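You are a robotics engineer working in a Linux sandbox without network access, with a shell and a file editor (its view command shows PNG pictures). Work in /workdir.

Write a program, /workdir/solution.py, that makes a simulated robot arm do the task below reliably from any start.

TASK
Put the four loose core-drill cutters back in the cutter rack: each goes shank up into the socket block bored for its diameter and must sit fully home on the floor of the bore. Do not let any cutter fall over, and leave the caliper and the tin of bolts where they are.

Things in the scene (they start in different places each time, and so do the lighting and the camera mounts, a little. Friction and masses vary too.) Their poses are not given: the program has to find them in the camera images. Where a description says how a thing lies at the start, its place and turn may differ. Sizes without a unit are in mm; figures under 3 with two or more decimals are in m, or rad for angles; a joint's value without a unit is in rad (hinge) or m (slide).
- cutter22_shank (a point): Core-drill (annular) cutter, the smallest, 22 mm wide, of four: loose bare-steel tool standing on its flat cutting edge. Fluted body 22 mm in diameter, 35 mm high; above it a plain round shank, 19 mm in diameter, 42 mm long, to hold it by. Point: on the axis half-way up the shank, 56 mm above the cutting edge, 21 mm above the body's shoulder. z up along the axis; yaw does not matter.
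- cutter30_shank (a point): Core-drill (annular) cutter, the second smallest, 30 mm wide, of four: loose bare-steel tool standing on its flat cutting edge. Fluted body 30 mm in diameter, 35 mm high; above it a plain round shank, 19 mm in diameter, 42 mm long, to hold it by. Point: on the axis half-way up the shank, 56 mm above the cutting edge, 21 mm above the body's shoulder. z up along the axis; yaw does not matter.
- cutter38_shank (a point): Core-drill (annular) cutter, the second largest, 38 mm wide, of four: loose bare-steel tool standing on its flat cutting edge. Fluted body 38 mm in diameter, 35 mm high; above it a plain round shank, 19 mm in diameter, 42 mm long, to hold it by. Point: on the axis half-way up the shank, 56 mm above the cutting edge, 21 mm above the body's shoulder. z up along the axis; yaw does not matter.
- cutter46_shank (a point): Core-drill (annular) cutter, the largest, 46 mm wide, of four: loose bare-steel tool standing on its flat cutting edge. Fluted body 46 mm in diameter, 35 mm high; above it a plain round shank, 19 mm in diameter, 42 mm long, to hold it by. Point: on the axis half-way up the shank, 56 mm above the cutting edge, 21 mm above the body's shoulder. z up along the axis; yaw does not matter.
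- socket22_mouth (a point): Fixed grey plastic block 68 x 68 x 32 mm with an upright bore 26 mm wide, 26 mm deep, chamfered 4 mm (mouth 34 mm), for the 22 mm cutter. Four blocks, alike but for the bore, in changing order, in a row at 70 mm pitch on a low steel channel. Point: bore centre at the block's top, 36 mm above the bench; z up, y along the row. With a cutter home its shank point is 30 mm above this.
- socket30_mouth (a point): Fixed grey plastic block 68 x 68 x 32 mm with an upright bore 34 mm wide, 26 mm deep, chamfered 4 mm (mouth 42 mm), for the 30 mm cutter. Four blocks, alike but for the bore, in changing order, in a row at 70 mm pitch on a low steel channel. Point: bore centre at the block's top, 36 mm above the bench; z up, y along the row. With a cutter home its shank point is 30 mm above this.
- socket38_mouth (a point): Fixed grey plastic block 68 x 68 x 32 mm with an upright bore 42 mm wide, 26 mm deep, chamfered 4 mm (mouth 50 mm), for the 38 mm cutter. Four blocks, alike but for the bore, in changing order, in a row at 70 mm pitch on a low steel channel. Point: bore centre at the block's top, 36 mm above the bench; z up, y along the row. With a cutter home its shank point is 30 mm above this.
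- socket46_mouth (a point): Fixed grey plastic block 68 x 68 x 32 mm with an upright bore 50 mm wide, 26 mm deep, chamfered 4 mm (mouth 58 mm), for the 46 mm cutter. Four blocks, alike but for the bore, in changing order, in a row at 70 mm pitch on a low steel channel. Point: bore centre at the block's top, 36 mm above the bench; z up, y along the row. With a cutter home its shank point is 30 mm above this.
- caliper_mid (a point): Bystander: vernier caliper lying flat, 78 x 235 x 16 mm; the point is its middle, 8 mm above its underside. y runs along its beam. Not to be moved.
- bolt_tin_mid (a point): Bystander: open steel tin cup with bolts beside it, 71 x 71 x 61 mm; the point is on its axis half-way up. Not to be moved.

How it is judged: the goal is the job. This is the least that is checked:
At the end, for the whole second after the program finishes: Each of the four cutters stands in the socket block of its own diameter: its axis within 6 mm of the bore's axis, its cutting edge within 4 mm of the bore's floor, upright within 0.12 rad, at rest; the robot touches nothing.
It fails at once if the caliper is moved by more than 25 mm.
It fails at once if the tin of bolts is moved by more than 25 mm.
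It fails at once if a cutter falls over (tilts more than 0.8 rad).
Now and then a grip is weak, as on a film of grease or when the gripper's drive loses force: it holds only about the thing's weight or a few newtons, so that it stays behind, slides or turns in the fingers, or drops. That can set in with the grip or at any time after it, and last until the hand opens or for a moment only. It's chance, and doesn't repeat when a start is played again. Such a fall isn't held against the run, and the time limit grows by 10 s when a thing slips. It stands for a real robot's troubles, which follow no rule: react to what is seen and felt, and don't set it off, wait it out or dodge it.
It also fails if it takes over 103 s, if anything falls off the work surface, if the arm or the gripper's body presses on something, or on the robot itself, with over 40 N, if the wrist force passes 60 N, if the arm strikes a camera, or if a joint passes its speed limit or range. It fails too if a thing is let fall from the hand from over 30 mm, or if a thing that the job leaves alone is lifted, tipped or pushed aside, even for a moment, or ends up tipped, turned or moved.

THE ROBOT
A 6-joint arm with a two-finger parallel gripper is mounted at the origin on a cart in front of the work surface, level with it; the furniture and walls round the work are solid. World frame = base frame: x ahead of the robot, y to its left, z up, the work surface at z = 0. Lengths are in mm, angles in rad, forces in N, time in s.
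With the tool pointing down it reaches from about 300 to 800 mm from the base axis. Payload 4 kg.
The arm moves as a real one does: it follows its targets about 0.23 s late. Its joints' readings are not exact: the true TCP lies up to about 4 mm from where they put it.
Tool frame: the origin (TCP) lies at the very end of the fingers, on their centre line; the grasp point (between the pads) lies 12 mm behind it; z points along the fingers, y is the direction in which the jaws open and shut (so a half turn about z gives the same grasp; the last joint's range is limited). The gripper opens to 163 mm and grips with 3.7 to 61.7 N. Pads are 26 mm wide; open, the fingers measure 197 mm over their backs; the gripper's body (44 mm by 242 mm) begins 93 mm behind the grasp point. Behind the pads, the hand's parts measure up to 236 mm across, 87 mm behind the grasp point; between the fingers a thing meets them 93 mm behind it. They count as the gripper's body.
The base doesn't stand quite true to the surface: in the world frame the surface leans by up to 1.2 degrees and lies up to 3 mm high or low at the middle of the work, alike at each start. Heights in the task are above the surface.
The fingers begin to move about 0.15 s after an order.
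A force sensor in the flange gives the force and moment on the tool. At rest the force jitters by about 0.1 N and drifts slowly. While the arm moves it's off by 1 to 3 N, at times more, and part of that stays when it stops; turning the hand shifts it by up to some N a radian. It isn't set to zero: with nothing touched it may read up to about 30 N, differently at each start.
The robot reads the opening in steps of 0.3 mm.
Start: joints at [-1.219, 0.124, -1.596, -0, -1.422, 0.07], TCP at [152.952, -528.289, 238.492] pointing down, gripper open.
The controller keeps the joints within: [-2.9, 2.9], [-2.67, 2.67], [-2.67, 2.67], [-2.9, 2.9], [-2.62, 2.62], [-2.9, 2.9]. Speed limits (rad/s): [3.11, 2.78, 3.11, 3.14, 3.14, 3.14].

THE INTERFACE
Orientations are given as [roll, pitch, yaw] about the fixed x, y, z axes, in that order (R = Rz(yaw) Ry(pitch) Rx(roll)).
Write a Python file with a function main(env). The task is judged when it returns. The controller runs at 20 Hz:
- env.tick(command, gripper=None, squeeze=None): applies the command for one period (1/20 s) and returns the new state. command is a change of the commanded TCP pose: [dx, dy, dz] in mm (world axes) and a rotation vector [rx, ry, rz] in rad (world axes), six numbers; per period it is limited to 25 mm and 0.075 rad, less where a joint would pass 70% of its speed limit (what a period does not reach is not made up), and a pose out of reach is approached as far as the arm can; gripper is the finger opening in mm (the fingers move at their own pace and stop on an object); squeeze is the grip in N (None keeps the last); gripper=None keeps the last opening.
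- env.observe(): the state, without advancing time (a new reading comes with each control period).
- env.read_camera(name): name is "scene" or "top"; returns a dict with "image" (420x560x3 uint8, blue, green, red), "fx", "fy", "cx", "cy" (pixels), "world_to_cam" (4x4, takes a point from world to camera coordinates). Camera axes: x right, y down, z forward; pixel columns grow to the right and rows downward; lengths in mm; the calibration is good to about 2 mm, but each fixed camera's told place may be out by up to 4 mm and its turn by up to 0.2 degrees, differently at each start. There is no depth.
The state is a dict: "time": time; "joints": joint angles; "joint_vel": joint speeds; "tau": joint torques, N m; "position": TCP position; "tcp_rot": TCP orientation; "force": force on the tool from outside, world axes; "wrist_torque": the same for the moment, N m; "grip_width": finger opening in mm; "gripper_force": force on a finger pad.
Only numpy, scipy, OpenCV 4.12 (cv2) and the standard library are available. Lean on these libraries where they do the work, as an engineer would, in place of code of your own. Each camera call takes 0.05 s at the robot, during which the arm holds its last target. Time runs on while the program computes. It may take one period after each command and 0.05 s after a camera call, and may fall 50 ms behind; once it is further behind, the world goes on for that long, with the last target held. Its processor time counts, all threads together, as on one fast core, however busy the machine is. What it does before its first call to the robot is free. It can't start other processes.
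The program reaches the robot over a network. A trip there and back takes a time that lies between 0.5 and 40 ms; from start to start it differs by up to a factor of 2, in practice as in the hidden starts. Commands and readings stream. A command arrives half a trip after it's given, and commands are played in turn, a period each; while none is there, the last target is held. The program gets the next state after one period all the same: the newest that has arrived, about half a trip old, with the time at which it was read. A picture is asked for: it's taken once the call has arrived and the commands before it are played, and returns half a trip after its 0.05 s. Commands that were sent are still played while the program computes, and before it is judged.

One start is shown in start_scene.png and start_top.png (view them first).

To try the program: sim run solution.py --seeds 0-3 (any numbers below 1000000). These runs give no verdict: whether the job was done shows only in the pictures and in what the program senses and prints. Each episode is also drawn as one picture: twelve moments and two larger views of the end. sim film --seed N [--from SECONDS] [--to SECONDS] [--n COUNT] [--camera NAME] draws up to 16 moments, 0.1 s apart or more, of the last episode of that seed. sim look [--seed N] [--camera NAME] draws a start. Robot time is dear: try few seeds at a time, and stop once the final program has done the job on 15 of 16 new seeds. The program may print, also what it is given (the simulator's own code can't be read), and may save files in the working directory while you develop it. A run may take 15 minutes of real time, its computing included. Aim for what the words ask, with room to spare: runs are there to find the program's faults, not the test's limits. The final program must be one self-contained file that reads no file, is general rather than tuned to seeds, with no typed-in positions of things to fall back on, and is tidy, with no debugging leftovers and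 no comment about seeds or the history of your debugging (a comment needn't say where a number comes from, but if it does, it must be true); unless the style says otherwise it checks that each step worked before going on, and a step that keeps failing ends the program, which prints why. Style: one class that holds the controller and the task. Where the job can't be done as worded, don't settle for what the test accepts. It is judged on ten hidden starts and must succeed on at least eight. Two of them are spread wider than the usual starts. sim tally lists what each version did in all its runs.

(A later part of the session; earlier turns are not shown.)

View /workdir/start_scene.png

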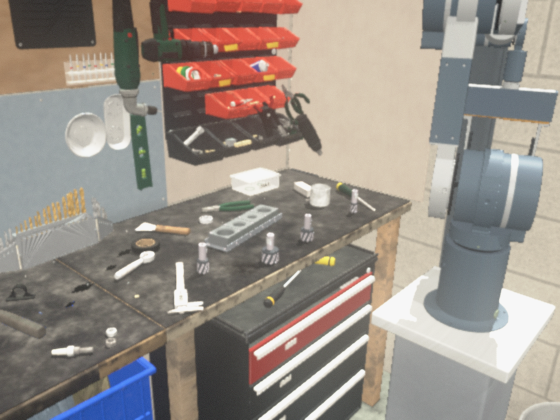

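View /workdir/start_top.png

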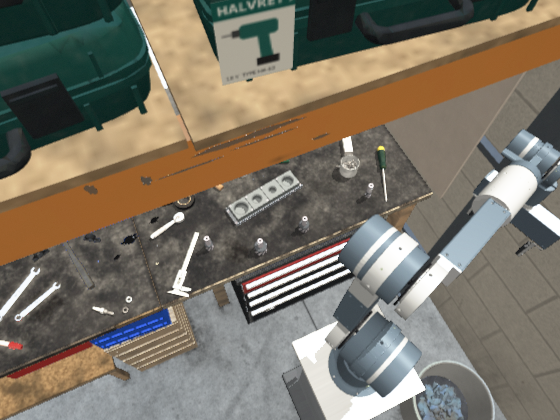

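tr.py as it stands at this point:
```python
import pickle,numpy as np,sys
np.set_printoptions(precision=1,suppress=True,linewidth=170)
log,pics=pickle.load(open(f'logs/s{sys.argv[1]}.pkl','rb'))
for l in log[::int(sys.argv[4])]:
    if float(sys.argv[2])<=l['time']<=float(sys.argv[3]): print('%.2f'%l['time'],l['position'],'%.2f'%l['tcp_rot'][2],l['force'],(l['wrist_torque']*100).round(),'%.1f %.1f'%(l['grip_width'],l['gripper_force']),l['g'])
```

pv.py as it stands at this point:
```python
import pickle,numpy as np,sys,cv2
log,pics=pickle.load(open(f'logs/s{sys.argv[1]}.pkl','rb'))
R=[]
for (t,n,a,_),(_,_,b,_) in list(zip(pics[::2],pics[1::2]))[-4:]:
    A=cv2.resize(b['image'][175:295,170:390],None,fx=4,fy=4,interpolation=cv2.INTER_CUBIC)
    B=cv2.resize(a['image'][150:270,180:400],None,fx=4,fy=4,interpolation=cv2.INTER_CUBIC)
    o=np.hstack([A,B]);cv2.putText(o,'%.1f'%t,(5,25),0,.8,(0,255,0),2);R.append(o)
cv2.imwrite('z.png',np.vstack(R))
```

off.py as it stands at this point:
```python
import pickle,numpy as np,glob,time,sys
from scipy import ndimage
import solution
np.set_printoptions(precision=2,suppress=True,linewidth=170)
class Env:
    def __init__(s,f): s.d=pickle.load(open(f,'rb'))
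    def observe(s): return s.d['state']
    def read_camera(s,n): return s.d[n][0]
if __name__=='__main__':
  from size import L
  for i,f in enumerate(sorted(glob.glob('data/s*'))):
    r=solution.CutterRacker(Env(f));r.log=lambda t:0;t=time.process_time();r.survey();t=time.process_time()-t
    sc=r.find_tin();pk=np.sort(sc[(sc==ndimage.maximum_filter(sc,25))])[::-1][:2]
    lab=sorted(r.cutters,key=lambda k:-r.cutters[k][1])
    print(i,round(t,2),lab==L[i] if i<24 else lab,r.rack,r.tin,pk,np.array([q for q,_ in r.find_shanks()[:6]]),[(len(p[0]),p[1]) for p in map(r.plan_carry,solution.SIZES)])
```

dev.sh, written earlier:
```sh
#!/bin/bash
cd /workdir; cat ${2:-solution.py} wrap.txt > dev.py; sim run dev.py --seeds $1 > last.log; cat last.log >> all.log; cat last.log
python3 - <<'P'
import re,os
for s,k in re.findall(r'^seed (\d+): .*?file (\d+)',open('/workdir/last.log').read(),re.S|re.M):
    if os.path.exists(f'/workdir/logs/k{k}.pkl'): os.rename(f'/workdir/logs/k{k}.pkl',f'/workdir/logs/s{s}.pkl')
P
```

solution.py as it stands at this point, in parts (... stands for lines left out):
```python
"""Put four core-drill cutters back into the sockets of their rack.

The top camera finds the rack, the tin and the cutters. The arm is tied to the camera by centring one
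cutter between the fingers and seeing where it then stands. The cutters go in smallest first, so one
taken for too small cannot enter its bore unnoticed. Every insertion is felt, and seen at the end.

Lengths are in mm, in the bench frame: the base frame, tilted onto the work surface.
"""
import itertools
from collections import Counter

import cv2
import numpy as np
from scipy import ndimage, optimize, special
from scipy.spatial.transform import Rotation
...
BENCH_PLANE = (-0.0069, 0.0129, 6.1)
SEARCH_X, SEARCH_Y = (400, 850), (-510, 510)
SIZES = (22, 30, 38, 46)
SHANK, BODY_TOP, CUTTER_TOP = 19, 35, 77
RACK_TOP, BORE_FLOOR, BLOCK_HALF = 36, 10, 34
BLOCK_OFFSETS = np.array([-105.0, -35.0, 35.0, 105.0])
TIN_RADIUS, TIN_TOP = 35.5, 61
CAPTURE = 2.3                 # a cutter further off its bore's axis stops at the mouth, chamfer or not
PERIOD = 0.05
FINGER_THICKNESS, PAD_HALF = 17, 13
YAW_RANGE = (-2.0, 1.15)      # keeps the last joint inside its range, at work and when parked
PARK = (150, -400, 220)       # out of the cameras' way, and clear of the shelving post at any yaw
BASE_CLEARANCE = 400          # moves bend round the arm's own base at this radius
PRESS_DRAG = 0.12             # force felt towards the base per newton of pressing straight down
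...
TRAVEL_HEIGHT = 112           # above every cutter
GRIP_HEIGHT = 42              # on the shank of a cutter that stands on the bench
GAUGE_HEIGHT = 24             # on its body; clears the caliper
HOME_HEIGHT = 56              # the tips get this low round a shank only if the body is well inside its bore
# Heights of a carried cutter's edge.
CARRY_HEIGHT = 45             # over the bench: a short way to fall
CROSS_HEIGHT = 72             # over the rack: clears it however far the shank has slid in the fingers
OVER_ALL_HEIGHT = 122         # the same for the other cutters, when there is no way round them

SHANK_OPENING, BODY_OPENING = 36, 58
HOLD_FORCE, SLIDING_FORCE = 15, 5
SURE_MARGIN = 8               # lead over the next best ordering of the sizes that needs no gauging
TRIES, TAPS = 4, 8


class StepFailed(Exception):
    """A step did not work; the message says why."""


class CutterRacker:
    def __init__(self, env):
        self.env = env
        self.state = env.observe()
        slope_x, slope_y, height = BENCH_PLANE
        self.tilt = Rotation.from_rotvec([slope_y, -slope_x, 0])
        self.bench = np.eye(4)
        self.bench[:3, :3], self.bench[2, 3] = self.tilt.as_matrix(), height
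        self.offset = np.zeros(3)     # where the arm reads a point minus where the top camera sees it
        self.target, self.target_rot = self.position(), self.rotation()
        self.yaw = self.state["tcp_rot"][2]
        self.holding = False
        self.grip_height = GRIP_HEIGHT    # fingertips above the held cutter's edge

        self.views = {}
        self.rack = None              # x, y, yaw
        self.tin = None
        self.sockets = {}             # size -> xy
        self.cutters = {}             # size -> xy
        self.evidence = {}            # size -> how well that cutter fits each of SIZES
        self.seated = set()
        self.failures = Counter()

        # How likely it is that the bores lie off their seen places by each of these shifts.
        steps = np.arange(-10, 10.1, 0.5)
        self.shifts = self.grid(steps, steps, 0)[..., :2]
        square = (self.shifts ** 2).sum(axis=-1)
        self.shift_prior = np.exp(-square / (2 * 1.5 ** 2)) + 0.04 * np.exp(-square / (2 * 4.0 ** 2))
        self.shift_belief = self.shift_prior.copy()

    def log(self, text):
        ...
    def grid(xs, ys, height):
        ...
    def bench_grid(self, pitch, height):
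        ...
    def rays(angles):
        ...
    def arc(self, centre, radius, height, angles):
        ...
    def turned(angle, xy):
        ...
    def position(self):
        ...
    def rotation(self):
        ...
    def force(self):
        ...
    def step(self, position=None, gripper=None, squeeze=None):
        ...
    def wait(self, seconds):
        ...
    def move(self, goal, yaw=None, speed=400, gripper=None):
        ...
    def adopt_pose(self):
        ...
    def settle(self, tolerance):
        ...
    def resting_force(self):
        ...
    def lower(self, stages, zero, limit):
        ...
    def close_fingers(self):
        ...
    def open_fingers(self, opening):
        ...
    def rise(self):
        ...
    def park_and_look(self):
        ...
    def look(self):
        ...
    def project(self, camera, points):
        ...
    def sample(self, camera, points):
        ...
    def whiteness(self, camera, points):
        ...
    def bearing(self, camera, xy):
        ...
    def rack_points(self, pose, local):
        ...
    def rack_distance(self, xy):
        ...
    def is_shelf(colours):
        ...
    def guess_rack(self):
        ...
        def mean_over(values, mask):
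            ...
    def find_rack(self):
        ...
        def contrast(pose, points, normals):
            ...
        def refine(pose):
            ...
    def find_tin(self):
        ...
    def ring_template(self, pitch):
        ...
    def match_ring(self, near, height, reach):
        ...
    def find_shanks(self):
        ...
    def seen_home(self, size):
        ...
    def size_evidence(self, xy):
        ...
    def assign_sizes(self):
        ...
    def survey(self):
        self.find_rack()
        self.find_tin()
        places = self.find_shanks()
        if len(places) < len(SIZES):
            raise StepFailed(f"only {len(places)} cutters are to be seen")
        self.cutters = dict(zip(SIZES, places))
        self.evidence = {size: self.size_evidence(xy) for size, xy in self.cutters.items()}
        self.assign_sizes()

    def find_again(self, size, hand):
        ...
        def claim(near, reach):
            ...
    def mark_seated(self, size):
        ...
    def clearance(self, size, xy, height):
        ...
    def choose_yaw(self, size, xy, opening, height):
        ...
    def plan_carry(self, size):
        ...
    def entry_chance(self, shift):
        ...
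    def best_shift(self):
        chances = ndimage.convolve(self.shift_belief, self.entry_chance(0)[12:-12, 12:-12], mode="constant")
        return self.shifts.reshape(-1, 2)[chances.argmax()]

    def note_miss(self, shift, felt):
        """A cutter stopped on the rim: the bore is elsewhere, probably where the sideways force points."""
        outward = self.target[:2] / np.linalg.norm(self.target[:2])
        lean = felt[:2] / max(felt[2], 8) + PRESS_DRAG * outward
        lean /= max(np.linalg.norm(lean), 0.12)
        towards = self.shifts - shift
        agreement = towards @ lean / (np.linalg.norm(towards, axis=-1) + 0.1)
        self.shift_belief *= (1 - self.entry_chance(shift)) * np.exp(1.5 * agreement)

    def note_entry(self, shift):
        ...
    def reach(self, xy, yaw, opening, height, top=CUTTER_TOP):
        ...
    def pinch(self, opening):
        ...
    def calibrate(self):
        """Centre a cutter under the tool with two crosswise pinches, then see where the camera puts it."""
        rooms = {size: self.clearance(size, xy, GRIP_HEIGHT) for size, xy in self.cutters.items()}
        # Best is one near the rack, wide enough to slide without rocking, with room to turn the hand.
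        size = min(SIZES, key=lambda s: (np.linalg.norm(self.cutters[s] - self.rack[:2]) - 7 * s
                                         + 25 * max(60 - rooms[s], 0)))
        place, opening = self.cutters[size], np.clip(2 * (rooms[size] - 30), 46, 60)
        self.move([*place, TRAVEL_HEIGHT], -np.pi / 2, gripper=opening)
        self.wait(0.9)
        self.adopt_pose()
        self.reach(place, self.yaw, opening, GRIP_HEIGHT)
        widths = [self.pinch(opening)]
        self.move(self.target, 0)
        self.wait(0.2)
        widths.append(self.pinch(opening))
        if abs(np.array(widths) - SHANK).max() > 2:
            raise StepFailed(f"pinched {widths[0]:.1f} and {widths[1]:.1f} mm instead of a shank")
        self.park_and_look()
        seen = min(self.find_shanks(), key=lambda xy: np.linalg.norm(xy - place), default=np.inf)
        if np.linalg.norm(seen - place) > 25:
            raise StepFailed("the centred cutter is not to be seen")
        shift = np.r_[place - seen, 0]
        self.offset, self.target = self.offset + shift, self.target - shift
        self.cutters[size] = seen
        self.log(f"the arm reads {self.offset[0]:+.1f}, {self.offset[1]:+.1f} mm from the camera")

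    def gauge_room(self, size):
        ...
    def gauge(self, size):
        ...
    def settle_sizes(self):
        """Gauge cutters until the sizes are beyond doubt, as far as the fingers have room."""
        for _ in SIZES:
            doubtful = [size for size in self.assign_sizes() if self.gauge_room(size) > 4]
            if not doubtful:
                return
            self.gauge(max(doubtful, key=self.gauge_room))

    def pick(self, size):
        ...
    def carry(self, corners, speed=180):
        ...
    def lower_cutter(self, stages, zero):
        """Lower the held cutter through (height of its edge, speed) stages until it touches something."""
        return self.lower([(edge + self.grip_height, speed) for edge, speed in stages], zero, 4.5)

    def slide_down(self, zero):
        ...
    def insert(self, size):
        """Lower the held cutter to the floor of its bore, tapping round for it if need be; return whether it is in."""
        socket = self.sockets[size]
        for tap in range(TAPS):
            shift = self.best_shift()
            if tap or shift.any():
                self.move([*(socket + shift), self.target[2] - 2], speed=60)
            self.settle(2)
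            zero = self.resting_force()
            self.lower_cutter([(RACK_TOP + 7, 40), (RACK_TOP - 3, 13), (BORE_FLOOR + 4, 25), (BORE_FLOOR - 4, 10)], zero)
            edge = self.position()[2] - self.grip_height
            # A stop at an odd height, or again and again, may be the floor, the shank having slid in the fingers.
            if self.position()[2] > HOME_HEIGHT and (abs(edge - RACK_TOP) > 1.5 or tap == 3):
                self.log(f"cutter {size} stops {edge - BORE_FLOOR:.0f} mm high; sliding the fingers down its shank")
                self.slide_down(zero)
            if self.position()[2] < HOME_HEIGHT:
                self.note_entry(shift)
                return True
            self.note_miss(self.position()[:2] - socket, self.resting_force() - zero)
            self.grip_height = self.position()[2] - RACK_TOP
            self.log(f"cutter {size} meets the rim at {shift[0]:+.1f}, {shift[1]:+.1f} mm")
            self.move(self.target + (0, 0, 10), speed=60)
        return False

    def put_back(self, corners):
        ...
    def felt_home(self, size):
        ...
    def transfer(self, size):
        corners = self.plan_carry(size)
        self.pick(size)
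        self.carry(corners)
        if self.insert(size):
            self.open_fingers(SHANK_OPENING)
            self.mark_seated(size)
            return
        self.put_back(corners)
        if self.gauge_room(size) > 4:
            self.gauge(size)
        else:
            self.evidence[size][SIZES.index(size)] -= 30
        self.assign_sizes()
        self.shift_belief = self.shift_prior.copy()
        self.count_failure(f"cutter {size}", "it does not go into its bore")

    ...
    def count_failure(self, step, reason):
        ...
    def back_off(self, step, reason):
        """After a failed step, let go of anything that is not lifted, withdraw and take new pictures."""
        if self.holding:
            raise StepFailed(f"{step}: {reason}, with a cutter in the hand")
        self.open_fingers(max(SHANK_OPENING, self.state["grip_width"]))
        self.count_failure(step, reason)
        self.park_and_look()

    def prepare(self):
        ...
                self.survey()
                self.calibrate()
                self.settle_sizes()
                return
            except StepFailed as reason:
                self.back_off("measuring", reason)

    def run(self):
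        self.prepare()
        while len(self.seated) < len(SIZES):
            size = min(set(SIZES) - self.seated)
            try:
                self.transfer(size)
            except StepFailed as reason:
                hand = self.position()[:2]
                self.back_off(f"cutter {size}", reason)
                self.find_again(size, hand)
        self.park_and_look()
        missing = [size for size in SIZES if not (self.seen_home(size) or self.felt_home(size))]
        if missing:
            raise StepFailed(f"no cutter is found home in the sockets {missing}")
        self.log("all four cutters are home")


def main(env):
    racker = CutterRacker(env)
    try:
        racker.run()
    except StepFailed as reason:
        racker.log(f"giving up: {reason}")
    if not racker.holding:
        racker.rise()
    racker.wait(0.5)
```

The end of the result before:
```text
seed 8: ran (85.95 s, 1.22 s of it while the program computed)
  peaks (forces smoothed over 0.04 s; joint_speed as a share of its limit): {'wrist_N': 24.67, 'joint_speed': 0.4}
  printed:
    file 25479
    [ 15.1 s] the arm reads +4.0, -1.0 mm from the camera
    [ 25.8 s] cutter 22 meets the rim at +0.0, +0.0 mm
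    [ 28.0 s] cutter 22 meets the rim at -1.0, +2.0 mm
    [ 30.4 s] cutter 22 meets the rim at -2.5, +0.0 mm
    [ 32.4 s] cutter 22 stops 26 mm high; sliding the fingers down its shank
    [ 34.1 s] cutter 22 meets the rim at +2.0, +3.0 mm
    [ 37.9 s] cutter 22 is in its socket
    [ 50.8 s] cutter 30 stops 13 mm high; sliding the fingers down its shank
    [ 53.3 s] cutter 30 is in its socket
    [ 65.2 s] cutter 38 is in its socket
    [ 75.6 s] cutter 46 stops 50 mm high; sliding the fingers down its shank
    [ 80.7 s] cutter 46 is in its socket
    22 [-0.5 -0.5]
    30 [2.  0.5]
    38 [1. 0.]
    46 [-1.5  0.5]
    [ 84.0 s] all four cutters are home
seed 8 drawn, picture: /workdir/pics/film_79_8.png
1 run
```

```bash
cd /workdir; sed -i 's/np.exp(1.5 \* agreement)/np.exp(2.5 * agreement)/; s/+ 0.04 \* np.exp(-square/+ 0.06 * np.exp(-square/' solution.py
cat solution.py > exp.py; cat >> exp.py <<'E'

class Exp(CutterRacker):
    """Fault injection: the fingers let the shank slide out some time after the grip."""
    plan = {22: 26, 30: 'socket', 38: 24}
    count = None
    def pick(self, size):
        super().pick(size)
        self.mode = self.plan.pop(size, None); self.count = 0 if isinstance(self.mode, int) else None
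    def insert(self, size):
        if self.mode == 'socket': self.count, self.mode = 0, 8
        return super().insert(size)
    def step(self, position=None, gripper=None, squeeze=None):
        if self.count is not None:
            self.count += 1
            if self.count == self.mode: gripper = 20.5; print('drop at', self.position())
            if self.count == self.mode + 5: gripper = 0; self.count = None
        super().step(position, gripper, squeeze)
CutterRacker = Exp
E
./dev.sh 9 exp.py
cat solution.py > exp2.py; cat >> exp2.py <<'E'

class Exp(CutterRacker):
    """Fault injection: two sizes confidently mixed up."""
    def prepare(self):
        super().prepare()
        self.cutters[30], self.cutters[38] = self.cutters[38], self.cutters[30]
CutterRacker = Exp
E
./dev.sh 10 exp2.py
```

```text
seed 9: ran (26.35 s, 1.19 s of it while the program computed)
  peaks (forces smoothed over 0.04 s; joint_speed as a share of its limit): {'wrist_N': 2.5, 'joint_speed': 0.4}
  printed:
    file 311575
    [ 15.3 s] the arm reads -2.5, -2.0 mm from the camera
    drop at [ 556.6 -154.7  115.2]
    [ 22.4 s] cutter 22: the cutter slipped out of the fingers; trying again
    [ 24.4 s] giving up: cutter 22 stands neither on the bench nor in its socket; it may have fallen over
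seed 9 drawn, picture: /workdir/pics/film_80_9.png
1 run
seed 10: stopped at 103.01 s: out of time (103.01 s, 1.13 s of it while the program computed)
  peaks (forces smoothed over 0.04 s; joint_speed as a share of its limit): {'wrist_N': 27.07, 'joint_speed': 0.4}
  printed:
    file 230034
    [ 15.1 s] the arm reads +4.0, -3.5 mm from the camera
    [ 26.4 s] cutter 22 is in its socket
    [ 37.4 s] cutter 30 meets the rim at +0.0, +0.0 mm
    [ 39.6 s] cutter 30 meets the rim at -0.5, +2.0 mm
    [ 42.0 s] cutter 30 meets the rim at -2.5, +0.5 mm
    [ 44.0 s] cutter 30 stops 26 mm high; sliding the fingers down its shank
    [ 45.5 s] cutter 30 meets the rim at +2.5, +1.0 mm
    [ 47.8 s] cutter 30 meets the rim at -2.0, -1.5 mm
    [ 50.2 s] cutter 30 meets the rim at -3.0, +3.0 mm
    [ 52.6 s] cutter 30 meets the rim at -5.0, +1.5 mm
    [ 55.0 s] cutter 30 meets the rim at -6.5, +4.5 mm
    [ 67.0 s] the cutter taken for 30 mm gauges 37.4 mm
    [ 67.0 s] cutter 30: it does not go into its bore; trying again
    [ 78.6 s] cutter 30 is in its socket
    [ 90.5 s] cutter 38 is in its socket
    [101.6 s] cutter 46 is in its socket
seed 10 drawn, picture: /workdir/pics/film_81_10.png
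1 run
```

```bash
cd /workdir; python3 tr.py 9 21.2 22.5 2; python3 pv.py 9; sim film --seed 9 --from 21.6 --to 23.1 --n 12
```

View /workdir/z.png

```text
21.23 [ 545.9 -162.8  111. ] 0.01 [-5.6  2.4 -8. ] [-9. -8.  2.] 18.5 15.0 None
21.32 [ 548.3 -162.1  113.7] 0.01 [-5.5  1.  -6.9] [-12.  -5.   3.] 18.5 15.0 None
21.43 [ 554.9 -158.1  115.5] 0.01 [-6.6  1.3 -5.8] [-13.  -5.   3.] 18.5 15.0 None
21.52 [ 564.6 -151.4  115.3] 0.01 [-6.8  2.6 -7. ] [ -9. -11.   3.] 18.5 15.0 None
21.62 [ 575.2 -143.7  114.2] 0.01 [-6.   2.9 -5.8] [ -8. -14.   5.] 19.5 0.0 None
21.73 [ 584.1 -137.2  113.5] 0.01 [-4.6  2.  -5.2] [ -6. -15.   5.] 20.4 0.0 0
21.82 [ 589.4 -133.1  113.4] 0.01 [-4.5  2.5 -3.9] [ -7. -14.   2.] 20.4 0.0 None
21.93 [ 592.  -130.9  113.8] 0.01 [-5.3  2.7 -4.6] [ -9. -13.   5.] 12.6 0.0 None
22.02 [ 593.  -128.5  114.2] 0.01 [-4.5  1.7 -4.1] [ -8. -12.   3.] 1.6 0.0 36
22.12 [ 592.6 -125.8  114.6] 0.01 [-4.6  2.3 -4.9] [ -7. -11.   1.] 1.9 0.0 36
22.23 [ 593.  -124.2  116.3] 0.01 [-5.   2.1 -5.2] [ -8. -12.   3.] 17.3 0.0 36
22.32 [ 593.6 -123.6  118.3] 0.01 [-5.9  2.  -5. ] [ -9. -13.   5.] 32.7 0.0 36
22.43 [ 593.9 -123.3  119.2] 0.01 [-5.1  2.2 -5.2] [ -9. -12.   3.] 35.5 0.0 None
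picture: /workdir/pics/part_2_9.png
```

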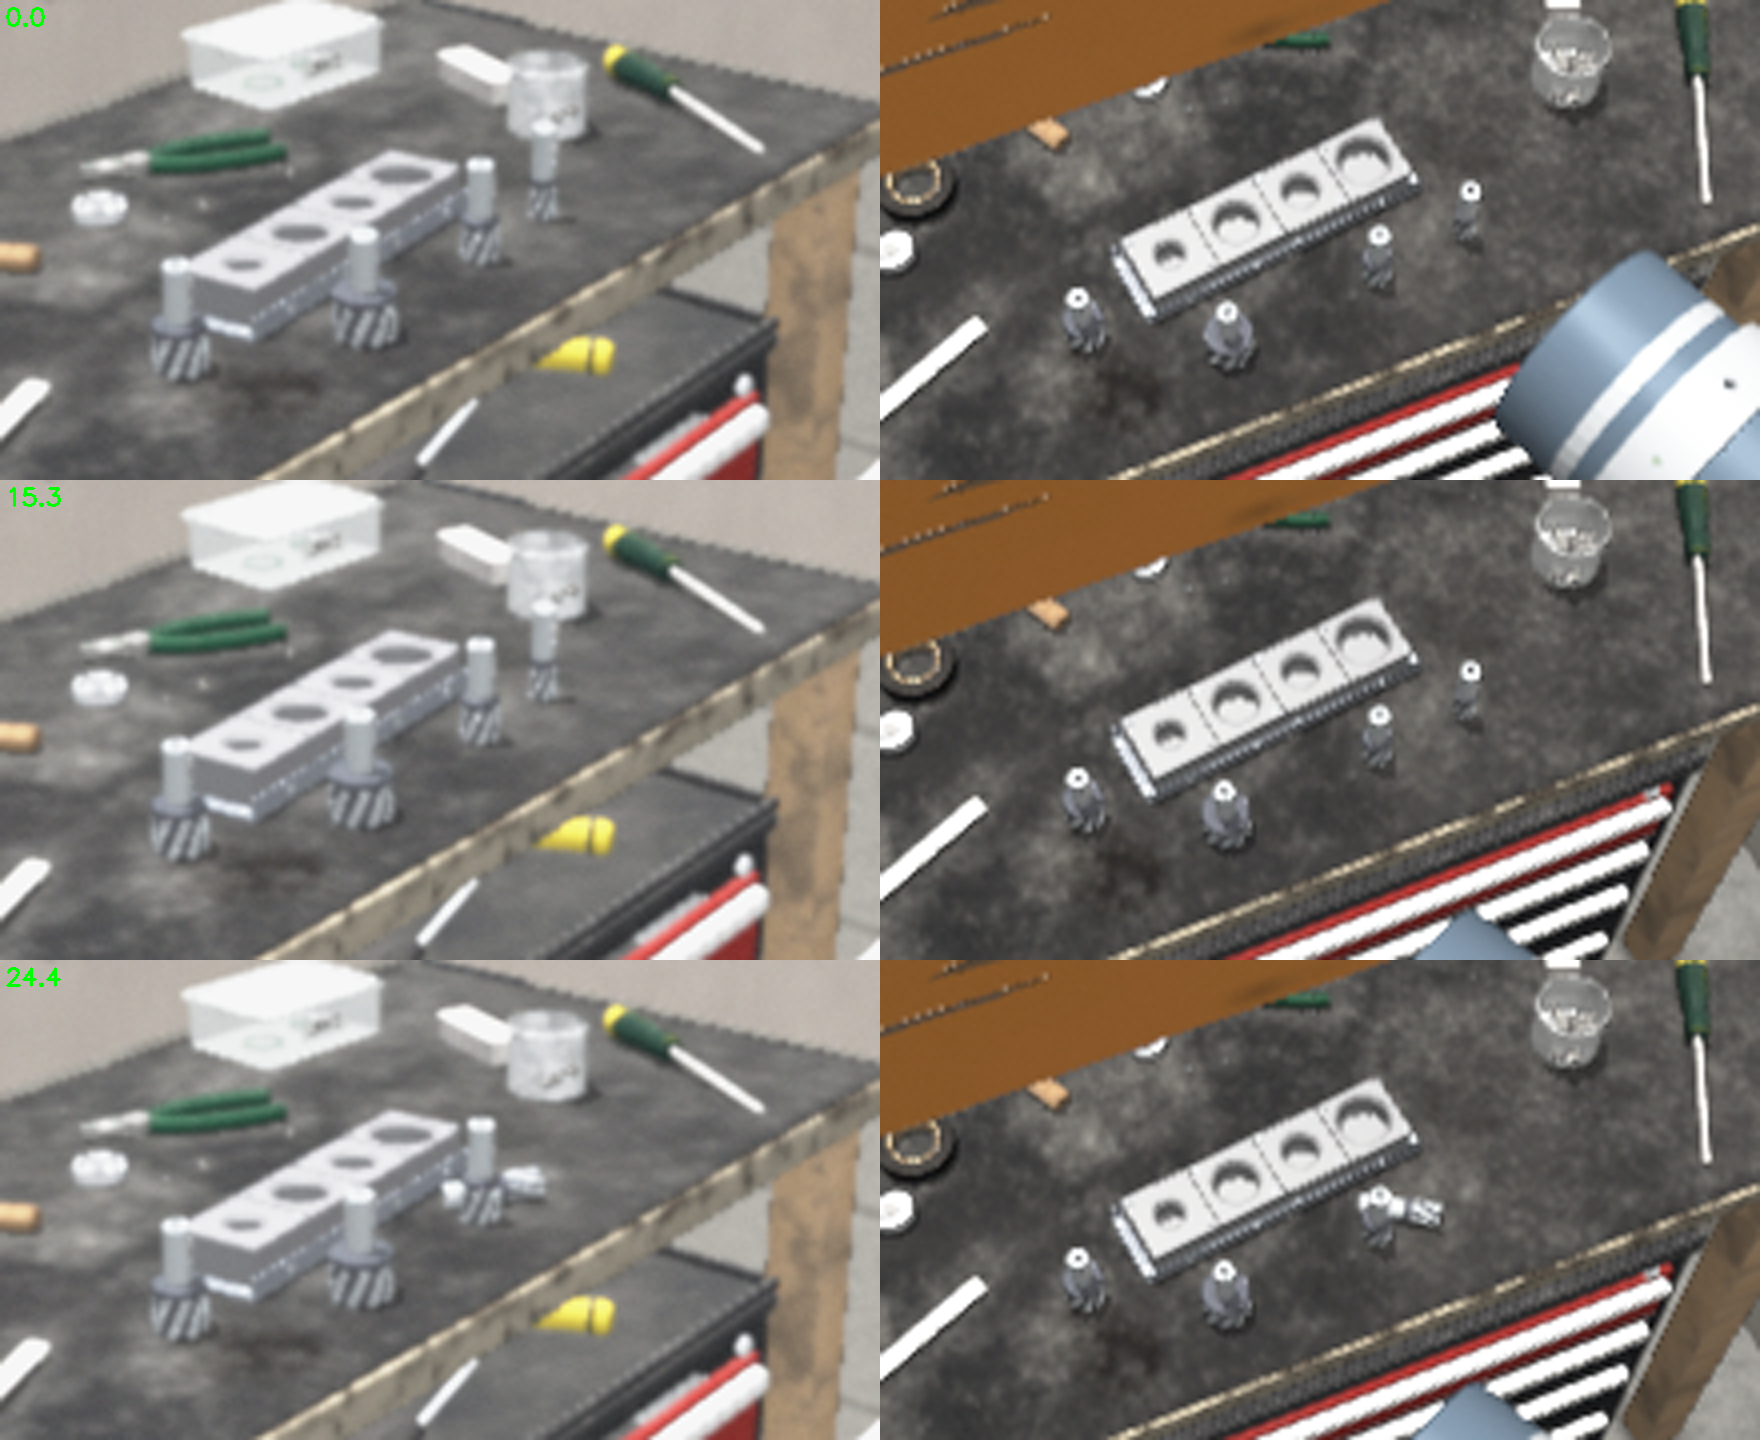

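```bash
cd /workdir; cat > gap.py <<'E'
from off import *
import cv2
S=solution;G=[];Tn=[];P=[];N=[]
for i,f in enumerate(sorted(glob.glob('data/s*'))):
    r=S.CutterRacker(Env(f));r.look();r.survey()
    for k,c in r.cutters.items(): G.append((r.rack_distance(c),k,i));Tn.append(np.linalg.norm(c-r.tin))
    bench=np.median(r.whiteness('scene',r.bench_grid(8.,0)))
    def f2(xy):
        side=r.rays(r.bearing('scene',xy)+np.pi/2);a=np.arange(-12,13,2.)
        pts=np.array([[[*(xy+side*d),h] for h in np.arange(10,66,3.)] for d in a]);w=r.whiteness('scene',pts)/bench
        return np.min([w[:,-6:].mean(1),w[:,:6].max(1)],0).max()
    p=r.find_shanks();P+=[f2(x) for x in p[:4]];N+=[f2(x) for x in p[4:]]
print(np.array(sorted(G)[:8]),np.sort(Tn)[:5],np.sort(P)[:6],N)
E
python3 gap.py
```

```text
[[44.92 22.   52.  ]
 [49.32 22.    2.  ]
 [49.68 22.    4.  ]
 [50.33 22.    6.  ]
 [50.62 22.   32.  ]
 [53.55 22.   53.  ]
 [53.85 38.   44.  ]
 [54.86 30.   28.  ]] [ 77.28  81.46  89.62  94.23 101.21] [1.18 1.2  1.23 1.24 1.25 1.25] [np.float32(1.4262224), np.float32(1.4112983), np.float32(1.4407754)]
```

```bash
cd /workdir; python3 - <<'E'
s=open('solution.py').read()
s=s.replace("TRIES, TAPS = 4, 8\n","TRIES = 4\nLAST_LOOK_BY = 95             # s; later than this, a last look would overrun the time allowed\n")
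s=s.replace('''        for tap in range(TAPS):
''','''        # Once one bore is found the others are well known, and many misses point to a wrong size instead.
        for tap in range(4 if self.seated and not self.failures[f"cutter {size}"] else 6):
''')
s=s.replace('''        corners = self.plan_carry(size)
        self.pick(size)
''','''        corners, belief = self.plan_carry(size), self.shift_belief.copy()
        self.pick(size)
''')
s=s.replace('''        self.assign_sizes()
        self.shift_belief = self.shift_prior.copy()
''','''        tried = self.cutters[size]
        self.assign_sizes()
        if self.cutters[size] is not tried:
            self.shift_belief = belief    # the misses of a wrong cutter say nothing about the bore
''')
a=s.index('        self.park_and_look()\n        missing');b=s.index('def main(env)')
s=s[:a]+'''        if self.state["time"] < LAST_LOOK_BY:
            self.inspect()
        else:
            self.log("all four cutters were felt home; no time is left for a last look")


'''+s[b:]
s=s.replace('''    def run(self):
''','''    def inspect(self):
        """Check every socket once more, unless the shelf hides it."""
        self.park_and_look()
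        for size, xy in self.sockets.items():
            end = self.arc(xy, 14, CUTTER_TOP + BORE_FLOOR, np.arange(8) * np.pi / 4)
            if self.seen_home(size):
                continue
            if self.is_shelf(self.sample("top", end)).any():
                self.log(f"the shelf hides cutter {size}; it was felt home")
            elif not self.felt_home(size):
                raise StepFailed(f"cutter {size} is not home in its socket")
        self.log("all four cutters are home")

    def run(self):
''')
open('solution.py','w').write(s)
for f in('exp.py','exp2.py'):
    e=open(f).read();e=e[e.index('\nclass Exp'):].replace("plan = {22: 26, 30: 'socket', 38: 24}","plan = {30: 'socket', 46: 22, 22: 4}")
    open(f,'w').write(s+e)
E
./dev.sh 11 exp.py; ./dev.sh 10 exp2.py
```

```text
seed 11: ran (84.84 s, 1.3 s of it while the program computed)
  peaks (forces smoothed over 0.04 s; joint_speed as a share of its limit): {'wrist_N': 12.43, 'joint_speed': 0.4}
  printed:
    file 485166
    [ 14.2 s] the arm reads +8.5, -3.0 mm from the camera
    drop at [469.7 142.7  42. ]
    [ 20.7 s] cutter 22: the cutter slipped out of the fingers; trying again
    [ 35.5 s] cutter 22 is in its socket
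    drop at [646.8 -64.2 114.5]
    [ 45.0 s] cutter 30: the cutter slipped out of the fingers; trying again
    [ 47.1 s] cutter 30 is in its socket
    [ 58.5 s] cutter 38 is in its socket
    drop at [ 568.8 -259.4   86.3]
    [ 65.2 s] cutter 46: the cutter slipped out of the fingers; trying again
    [ 79.7 s] cutter 46 is in its socket
    [ 82.9 s] all four cutters are home
seed 11 drawn, picture: /workdir/pics/film_82_11.png
1 run
seed 10: ran (97.03 s, 1.23 s of it while the program computed)
  peaks (forces smoothed over 0.04 s; joint_speed as a share of its limit): {'wrist_N': 26.5, 'joint_speed': 0.4}
  printed:
    file 230034
    [ 15.1 s] the arm reads +4.0, -3.5 mm from the camera
    [ 26.5 s] cutter 22 is in its socket
    [ 37.5 s] cutter 30 meets the rim at +0.0, +0.0 mm
    [ 39.7 s] cutter 30 meets the rim at -0.5, +2.0 mm
    [ 42.1 s] cutter 30 meets the rim at -2.5, +1.0 mm
    [ 43.9 s] cutter 30 stops 26 mm high; sliding the fingers down its shank
    [ 45.5 s] cutter 30 meets the rim at -2.5, -1.5 mm
    [ 57.5 s] the cutter taken for 30 mm gauges 37.4 mm
    [ 57.5 s] cutter 30: it does not go into its bore; trying again
    [ 69.1 s] cutter 30 is in its socket
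    [ 81.0 s] cutter 38 is in its socket
    [ 92.1 s] cutter 46 is in its socket
    [ 95.1 s] all four cutters are home
seed 10 drawn, picture: /workdir/pics/film_83_10.png
1 run
```

```bash
cd /workdir; python3 - <<'E'
s=open('solution.py').read()
s=s.replace('''            self.lower_cutter([(RACK_TOP + 7, 40), (RACK_TOP - 3, 13), (BORE_FLOOR + 4, 25), (BORE_FLOOR - 4, 10)], zero)
''','''            self.lower_cutter(INSERTION, zero)
''')
s=s.replace('''OVER_ALL_HEIGHT = 122         # the same for the other cutters, when there is no way round them
''','''OVER_ALL_HEIGHT = 122         # the same for the other cutters, when there is no way round them
# The way into a bore as (height of the edge, mm/s): slow where the rim and the floor are expected.
INSERTION = [(RACK_TOP + 7, 40), (RACK_TOP - 3, 13), (BORE_FLOOR + 4, 25), (BORE_FLOOR - 4, 10)]
''')
s=s.replace('''        return self.lower([(edge + self.grip_height''','''        self.lower([(edge + self.grip_height''')
s=s.replace('''"""After a failed step, let go of anything that is not lifted, withdraw and take new pictures."""''','''"""After a failed step, open the empty hand, withdraw and take new pictures."""''')
s=s.replace('''            end = self.arc(xy, 14, CUTTER_TOP + BORE_FLOOR, np.arange(8) * np.pi / 4)
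            if self.seen_home(size):
                continue
''','''            if self.seen_home(size):
                continue
            end = self.arc(xy, 14, CUTTER_TOP + BORE_FLOOR, np.arange(8) * np.pi / 4)
''')
s=s.replace('''        chances = ndimage.convolve(self.shift_belief, self.entry_chance(0)[12:-12, 12:-12], mode="constant")''','''        """The shift at which the cutter is most likely to go in."""
        chances = cv2.filter2D(self.shift_belief, -1, self.entry_chance(0), borderType=cv2.BORDER_CONSTANT)''')
s=s.replace('''Every insertion is felt, and seen at the end.''','''Every insertion is felt, and looked at
at the end.''').replace("and looked at\nat the end.","and the rack\nis inspected at the end.")
open('solution.py','w').write(s)
E
awk 'length>120{print FILENAME": "FNR": "length}' solution.py; python3 -m pyflakes solution.py 2>&1 | head; sed -n '1,50p;400,700p' solution.py; python3 -c "
from off import *
r=solution.CutterRacker(Env('data/s001.pkl'));print(r.best_shift());r.target=np.array([650,0,0.]);r.note_miss(np.zeros(2),np.array([-1.2,1.3,10]));print(r.best_shift())"
```

```text
"""Put four core-drill cutters back into the sockets of their rack.

The top camera finds the rack, the tin and the cutters. The arm is tied to the camera by centring one
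cutter between the fingers and seeing where it then stands. The cutters go in smallest first, so one
taken for too small cannot enter its bore unnoticed. Every insertion is felt, and the rack
is inspected at the end.

Lengths are in mm, in the bench frame: the base frame, tilted onto the work surface.
"""
import itertools
from collections import Counter

import cv2
import numpy as np
from scipy import ndimage, optimize, special
from scipy.spatial.transform import Rotation

# The work surface in the base frame, z = a x + b y + c, measured by touching it with the fingertips.
BENCH_PLANE = (-0.0069, 0.0129, 6.1)
SEARCH_X, SEARCH_Y = (400, 850), (-510, 510)

SIZES = (22, 30, 38, 46)
SHANK, BODY_TOP, CUTTER_TOP = 19, 35, 77
RACK_TOP, BORE_FLOOR, BLOCK_HALF = 36, 10, 34
BLOCK_OFFSETS = np.array([-105.0, -35.0, 35.0, 105.0])
TIN_RADIUS, TIN_TOP = 35.5, 61
CAPTURE = 2.3                 # a cutter further off its bore's axis stops at the mouth, chamfer or not

PERIOD = 0.05
FINGER_THICKNESS, PAD_HALF = 17, 13
YAW_RANGE = (-2.0, 1.15)      # keeps the last joint inside its range, at work and when parked
PARK = (150, -400, 220)       # out of the cameras' way, and clear of the shelving post at any yaw
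BASE_CLEARANCE = 400          # moves bend round the arm's own base at this radius
PRESS_DRAG = 0.12             # force felt towards the base per newton of pressing straight down

# Heights of the fingertips.
TRAVEL_HEIGHT = 112           # above every cutter
GRIP_HEIGHT = 42              # on the shank of a cutter that stands on the bench
GAUGE_HEIGHT = 24             # on its body; clears the caliper
HOME_HEIGHT = 56              # the tips get this low round a shank only if the body is well inside its bore
# Heights of a carried cutter's edge.
CARRY_HEIGHT = 45             # over the bench: a short way to fall
CROSS_HEIGHT = 72             # over the rack: clears it however far the shank has slid in the fingers
OVER_ALL_HEIGHT = 122         # the same for the other cutters, when there is no way round them
# The way into a bore as (height of the edge, mm/s): slow where the rim and the floor are expected.
INSERTION = [(RACK_TOP + 7, 40), (RACK_TOP - 3, 13), (BORE_FLOOR + 4, 25), (BORE_FLOOR - 4, 10)]

SHANK_OPENING, BODY_OPENING = 36, 58
HOLD_FORCE, SLIDING_FORCE = 15, 5
SURE_MARGIN = 8               # lead over the next best ordering of the sizes that needs no gauging
        flank = np.linspace(0.9, 2.0, 8)
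        angles = self.bearing("top", xy) + np.r_[flank, -flank]
        evidence = []
        for size in SIZES:
            inner, outer = (self.sample("top", self.arc(xy, size / 2 + d, BODY_TOP - 2, angles)) for d in (-2, 2))
            shade = (inner - outer).mean(axis=1)
            tint = abs(inner - outer - shade[:, None]).sum(axis=1)
            evidence.append(np.minimum(abs(shade) + 2 * tint, 30).mean())
        return np.array(evidence)

    def assign_sizes(self):
        """Give each loose cutter the size that suits the evidence best; return the sizes still in doubt."""
        loose = [size for size in SIZES if size not in self.seated]
        totals = {order: sum(self.evidence[old][SIZES.index(new)] for old, new in zip(loose, order))
                  for order in itertools.permutations(loose)}
        best = max(totals, key=totals.get)
        for table in (self.cutters, self.evidence):
            table.update({new: table[old] for old, new in zip(loose, best)})
        rivals = [order for order in totals if totals[order] > totals[best] - SURE_MARGIN]
        return {size for order in rivals for size, other in zip(best, order) if size != other}

    def survey(self):
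        self.find_rack()
        self.find_tin()
        places = self.find_shanks()
        if len(places) < len(SIZES):
            raise StepFailed(f"only {len(places)} cutters are to be seen")
        self.cutters = dict(zip(SIZES, places))
        self.evidence = {size: self.size_evidence(xy) for size, xy in self.cutters.items()}
        self.assign_sizes()

    def find_again(self, size, hand):
        """See where the loose cutters stand after a mishap with this one, which the hand had at the given place."""
        places = self.find_shanks()

        def claim(near, reach):
            distances = [np.linalg.norm(xy - near) for xy in places]
            return places.pop(np.argmin(distances)) if min(distances, default=reach) < reach else None

        for other in set(SIZES) - self.seated - {size}:
            place = claim(self.cutters[other], 20)
            if place is not None:
                self.cutters[other] = place
        place = claim(hand, 130)
        if place is not None and not self.seen_home(size):
            self.cutters[size] = place
        elif self.seen_home(size) or (np.linalg.norm(hand - self.sockets[size]) < 15 and self.felt_home(size)):
            self.mark_seated(size)
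        else:
            raise StepFailed(f"cutter {size} stands neither on the bench nor in its socket; it may have fallen over")

    def mark_seated(self, size):
        self.cutters[size] = self.sockets[size]
        self.seated.add(size)
        self.log(f"cutter {size} is in its socket")

    # ------------------------------------------------------------- planning

    def clearance(self, size, xy, height):
        """Distance from points to everything but this cutter that comes near the given height."""
        gaps = [np.linalg.norm(xy - self.tin, axis=-1) - TIN_RADIUS - 4]
        for other, place in self.cutters.items():
            if other != size:
                shoulder = BODY_TOP + BORE_FLOOR * (other in self.seated)
                gaps.append(np.linalg.norm(xy - place, axis=-1) - (other if height < shoulder + 4 else SHANK) / 2)
        if height < RACK_TOP + 4:
            gaps.append(self.rack_distance(xy))
        return np.min(gaps, axis=0)

    def choose_yaw(self, size, xy, opening, height):
        """A yaw that leaves the open fingers room round a cutter and needs little turning, and that room."""
        outline = np.array([(x, side * (opening / 2 + y)) for x in (-PAD_HALF, 0, PAD_HALF)
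                            for y in (0, FINGER_THICKNESS) for side in (-1, 1)])
        yaws = np.linspace(*YAW_RANGE, 37)
        rooms = np.array([self.clearance(size, xy + self.turned(yaw, outline), height).min() for yaw in yaws])
        best = np.argmax(np.minimum(rooms, 18) - 2 * abs(yaws - self.yaw))
        return yaws[best], rooms[best]

    def plan_carry(self, size):
        """Corners (x, y, height of the cutting edge) of a way round the other things to above the socket."""
        start, goal = self.cutters[size], self.sockets[size]
        # A route runs over the bench by way of one corner to a gate beside the rack, and from there over the rack.
        gates = [goal + self.turned(self.rack[2], np.array([side * (BLOCK_HALF + size / 2 + 8), along]))
                 for side in (-1, 1) for along in (-40, 0, 40)]
        detours = self.grid(np.arange(-120, 121, 20.0), np.arange(-200, 201, 20.0), 0)[..., :2].reshape(-1, 2)
        gates, detours = np.repeat(gates, len(detours), axis=0), np.tile(detours, (len(gates), 1))
        vias = (start + gates) / 2 + detours
        routes = np.stack(np.broadcast_arrays(start, vias, gates, goal), axis=1)
        legs = np.diff(routes, axis=1)
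        points = routes[:, :-1, None] + np.linspace(0, 1, 25)[:, None] * legs[:, :, None]
        room = self.clearance(size, points, GRIP_HEIGHT).min(axis=(1, 2))
        beside_rack = self.rack_distance(points[:, :2]).min(axis=(1, 2)) - size / 2
        cost = (np.linalg.norm(legs, axis=-1) @ (1, 1, 3) + 30 * detours.any(axis=1)
                + 20 * np.maximum(40 - room, 0) + 4 * np.maximum(6 - beside_rack, 0))
        best = cost.argmin()
        gate = gates[best]
        if room[best] < 32:
            return [(*start, OVER_ALL_HEIGHT), (*goal, OVER_ALL_HEIGHT), (*goal, CROSS_HEIGHT)]
        corners = [start, vias[best], gate] if detours[best].any() else [start, gate]
        if beside_rack[best] < 5:
            return [(*xy, CROSS_HEIGHT) for xy in corners + [goal]]
        return [(*xy, CARRY_HEIGHT) for xy in corners] + [(*gate, CROSS_HEIGHT), (*goal, CROSS_HEIGHT)]

    def entry_chance(self, shift):
        """For each shift the bore may have, the chance that a cutter held at the given shift goes in."""
        return special.expit((CAPTURE - np.linalg.norm(self.shifts - shift, axis=-1)) / 0.35)

    def best_shift(self):
        """The shift at which the cutter is most likely to go in."""
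        chances = cv2.filter2D(self.shift_belief, -1, self.entry_chance(0), borderType=cv2.BORDER_CONSTANT)
        return self.shifts.reshape(-1, 2)[chances.argmax()]

    def note_miss(self, shift, felt):
        """A cutter stopped on the rim: the bore is elsewhere, probably where the sideways force points."""
        outward = self.target[:2] / np.linalg.norm(self.target[:2])
        lean = felt[:2] / max(felt[2], 8) + PRESS_DRAG * outward
        lean /= max(np.linalg.norm(lean), 0.12)
        towards = self.shifts - shift
        agreement = towards @ lean / (np.linalg.norm(towards, axis=-1) + 0.1)
        self.shift_belief *= (1 - self.entry_chance(shift)) * np.exp(2.5 * agreement)

    def note_entry(self, shift):
        """Keep what was learnt for the next bore, less sharply."""
        belief = ndimage.gaussian_filter(self.shift_belief * self.entry_chance(shift), 2)
        self.shift_belief = belief / belief.sum() + 0.15 * self.shift_prior / self.shift_prior.sum()

    # ------------------------------------------------------------- handling

    def reach(self, xy, yaw, opening, height, top=CUTTER_TOP):
        """Bring the open fingers down round an upright cutter."""
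        self.rise()
        self.move([*xy, TRAVEL_HEIGHT], yaw, gripper=opening)
        self.move([*xy, top + 14], speed=150)
        self.settle(2.5)
        if self.lower([(top - 6, 30), (height, 50)], self.force(), 7):
            raise StepFailed("the fingers met something on the way down")

    def pinch(self, opening):
        """Close on what stands between the fingers, which centres it, and open again; return its width."""
        width = self.close_fingers()
        self.open_fingers(opening)
        return width

    def calibrate(self):
        """Centre a cutter under the tool with two crosswise pinches, then see where the camera puts it."""
        rooms = {size: self.clearance(size, xy, GRIP_HEIGHT) for size, xy in self.cutters.items()}
        # Best is one near the rack, wide enough to slide without rocking, with room to turn the hand.
        size = min(SIZES, key=lambda s: (np.linalg.norm(self.cutters[s] - self.rack[:2]) - 7 * s
                                         + 25 * max(60 - rooms[s], 0)))
        place, opening = self.cutters[size], np.clip(2 * (rooms[size] - 30), 46, 60)
        self.move([*place, TRAVEL_HEIGHT], -np.pi / 2, gripper=opening)
        self.wait(0.9)
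        self.adopt_pose()
        self.reach(place, self.yaw, opening, GRIP_HEIGHT)
        widths = [self.pinch(opening)]
        self.move(self.target, 0)
        self.wait(0.2)
        widths.append(self.pinch(opening))
        if abs(np.array(widths) - SHANK).max() > 2:
            raise StepFailed(f"pinched {widths[0]:.1f} and {widths[1]:.1f} mm instead of a shank")
        self.park_and_look()
        seen = min(self.find_shanks(), key=lambda xy: np.linalg.norm(xy - place), default=np.inf)
        if np.linalg.norm(seen - place) > 25:
            raise StepFailed("the centred cutter is not to be seen")
        shift = np.r_[place - seen, 0]
        self.offset, self.target = self.offset + shift, self.target - shift
        self.cutters[size] = seen
        self.log(f"the arm reads {self.offset[0]:+.1f}, {self.offset[1]:+.1f} mm from the camera")

    def gauge_room(self, size):
        return self.choose_yaw(size, self.cutters[size], BODY_OPENING, GAUGE_HEIGHT)[1]

    def gauge(self, size):
        """Measure the body of a loose cutter with the fingers."""
        yaw, _ = self.choose_yaw(size, self.cutters[size], BODY_OPENING, GAUGE_HEIGHT)
        self.reach(self.cutters[size], yaw, BODY_OPENING, GAUGE_HEIGHT)
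        width = self.pinch(BODY_OPENING)
        fits = abs(np.array(SIZES) - width) < 3.5
        if not fits.any():
            raise StepFailed(f"gauged {width:.1f} mm, which is no cutter's width")
        self.evidence[size] = self.evidence[size] + 1000 * fits
        self.log(f"the cutter taken for {size} mm gauges {width:.1f} mm")

    def settle_sizes(self):
        """Gauge cutters until the sizes are beyond doubt, as far as the fingers have room."""
        for _ in SIZES:
            doubtful = [size for size in self.assign_sizes() if self.gauge_room(size) > 4]
            if not doubtful:
                return
            self.gauge(max(doubtful, key=self.gauge_room))

    def pick(self, size):
        yaw, _ = self.choose_yaw(size, self.cutters[size], SHANK_OPENING, GRIP_HEIGHT)
        self.reach(self.cutters[size], yaw, SHANK_OPENING, GRIP_HEIGHT)
        for _ in range(TRIES):
            width = self.close_fingers()
            if abs(width - SHANK) > 2:
                raise StepFailed(f"gripped {width:.1f} mm instead of a shank")
            if self.state["gripper_force"] > 0.85 * HOLD_FORCE:
                self.holding, self.grip_height = True, GRIP_HEIGHT
                return
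            self.log(f"the grip on cutter {size} is weak ({self.state['gripper_force']:.1f} N); gripping again")
            self.open_fingers(SHANK_OPENING)
        raise StepFailed("the grip stays weak")

    def carry(self, corners, speed=180):
        for x, y, edge in corners:
            self.move([x, y, edge + self.grip_height], speed=speed)

    def lower_cutter(self, stages, zero):
        """Lower the held cutter through (height of its edge, speed) stages until it touches something."""
        self.lower([(edge + self.grip_height, speed) for edge, speed in stages], zero, 4.5)

    def slide_down(self, zero):
        """Slide a loose grip down the shank: the tips get to home height unless the body is still outside."""
        self.step(squeeze=SLIDING_FORCE)
        self.wait(0.2)
        self.lower([(BORE_FLOOR + GRIP_HEIGHT - 2, 14)], zero, 20)
        self.step(squeeze=HOLD_FORCE)

    def insert(self, size):
        """Lower the held cutter to the floor of its bore, tapping round for it if need be; return whether it is in."""
        socket = self.sockets[size]
        # Once one bore is found the others are well known, and many misses point to a wrong size instead.
        for tap in range(4 if self.seated and not self.failures[f"cutter {size}"] else 6):
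            shift = self.best_shift()
            if tap or shift.any():
                self.move([*(socket + shift), self.target[2] - 2], speed=60)
            self.settle(2)
            zero = self.resting_force()
            self.lower_cutter(INSERTION, zero)
            edge = self.position()[2] - self.grip_height
            # A stop at an odd height, or again and again, may be the floor, the shank having slid in the fingers.
            if self.position()[2] > HOME_HEIGHT and (abs(edge - RACK_TOP) > 1.5 or tap == 3):
                self.log(f"cutter {size} stops {edge - BORE_FLOOR:.0f} mm high; sliding the fingers down its shank")
                self.slide_down(zero)
            if self.position()[2] < HOME_HEIGHT:
                self.note_entry(shift)
                return True
            self.note_miss(self.position()[:2] - socket, self.resting_force() - zero)
            self.grip_height = self.position()[2] - RACK_TOP
            self.log(f"cutter {size} meets the rim at {shift[0]:+.1f}, {shift[1]:+.1f} mm")
            self.move(self.target + (0, 0, 10), speed=60)
        return False

    def put_back(self, corners):
        """Return the held cutter to where it came from."""
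        self.carry(corners[::-1])
        self.settle(2)
        self.lower_cutter([(8, 35), (-8, 12)], self.resting_force())
        self.open_fingers(SHANK_OPENING)

    def felt_home(self, size):
        """Whether the fingers find a shank over the socket, at the height of a seated cutter's."""
        yaw, _ = self.choose_yaw(size, self.sockets[size], SHANK_OPENING, GRIP_HEIGHT + BORE_FLOOR)
        self.reach(self.sockets[size], yaw, SHANK_OPENING, GRIP_HEIGHT + BORE_FLOOR, CUTTER_TOP + BORE_FLOOR)
        return abs(self.pinch(SHANK_OPENING) - SHANK) < 2

    def transfer(self, size):
        corners, belief = self.plan_carry(size), self.shift_belief.copy()
        self.pick(size)
        self.carry(corners)
        if self.insert(size):
            self.open_fingers(SHANK_OPENING)
            self.mark_seated(size)
            return
        self.put_back(corners)
        if self.gauge_room(size) > 4:
            self.gauge(size)
        else:
            self.evidence[size][SIZES.index(size)] -= 30
        tried = self.cutters[size]
        self.assign_sizes()
        if self.cutters[size] is not tried:
            self.shift_belief = belief    # the misses of a wrong cutter say nothing about the bore
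        self.count_failure(f"cutter {size}", "it does not go into its bore")

    # ------------------------------------------------------------------ job

    def count_failure(self, step, reason):
        self.failures[step] += 1
        if self.failures[step] >= TRIES:
            raise StepFailed(f"{step} failed {TRIES} times, last because {reason}")
        self.log(f"{step}: {reason}; trying again")

    def back_off(self, step, reason):
        """After a failed step, open the empty hand, withdraw and take new pictures."""
        if self.holding:
            raise StepFailed(f"{step}: {reason}, with a cutter in the hand")
        self.open_fingers(max(SHANK_OPENING, self.state["grip_width"]))
        self.count_failure(step, reason)
        self.park_and_look()

    def prepare(self):
        self.look()
        while True:
            try:
                self.survey()
                self.calibrate()
                self.settle_sizes()
                return
[0. 0.]
[0. 3.]
```

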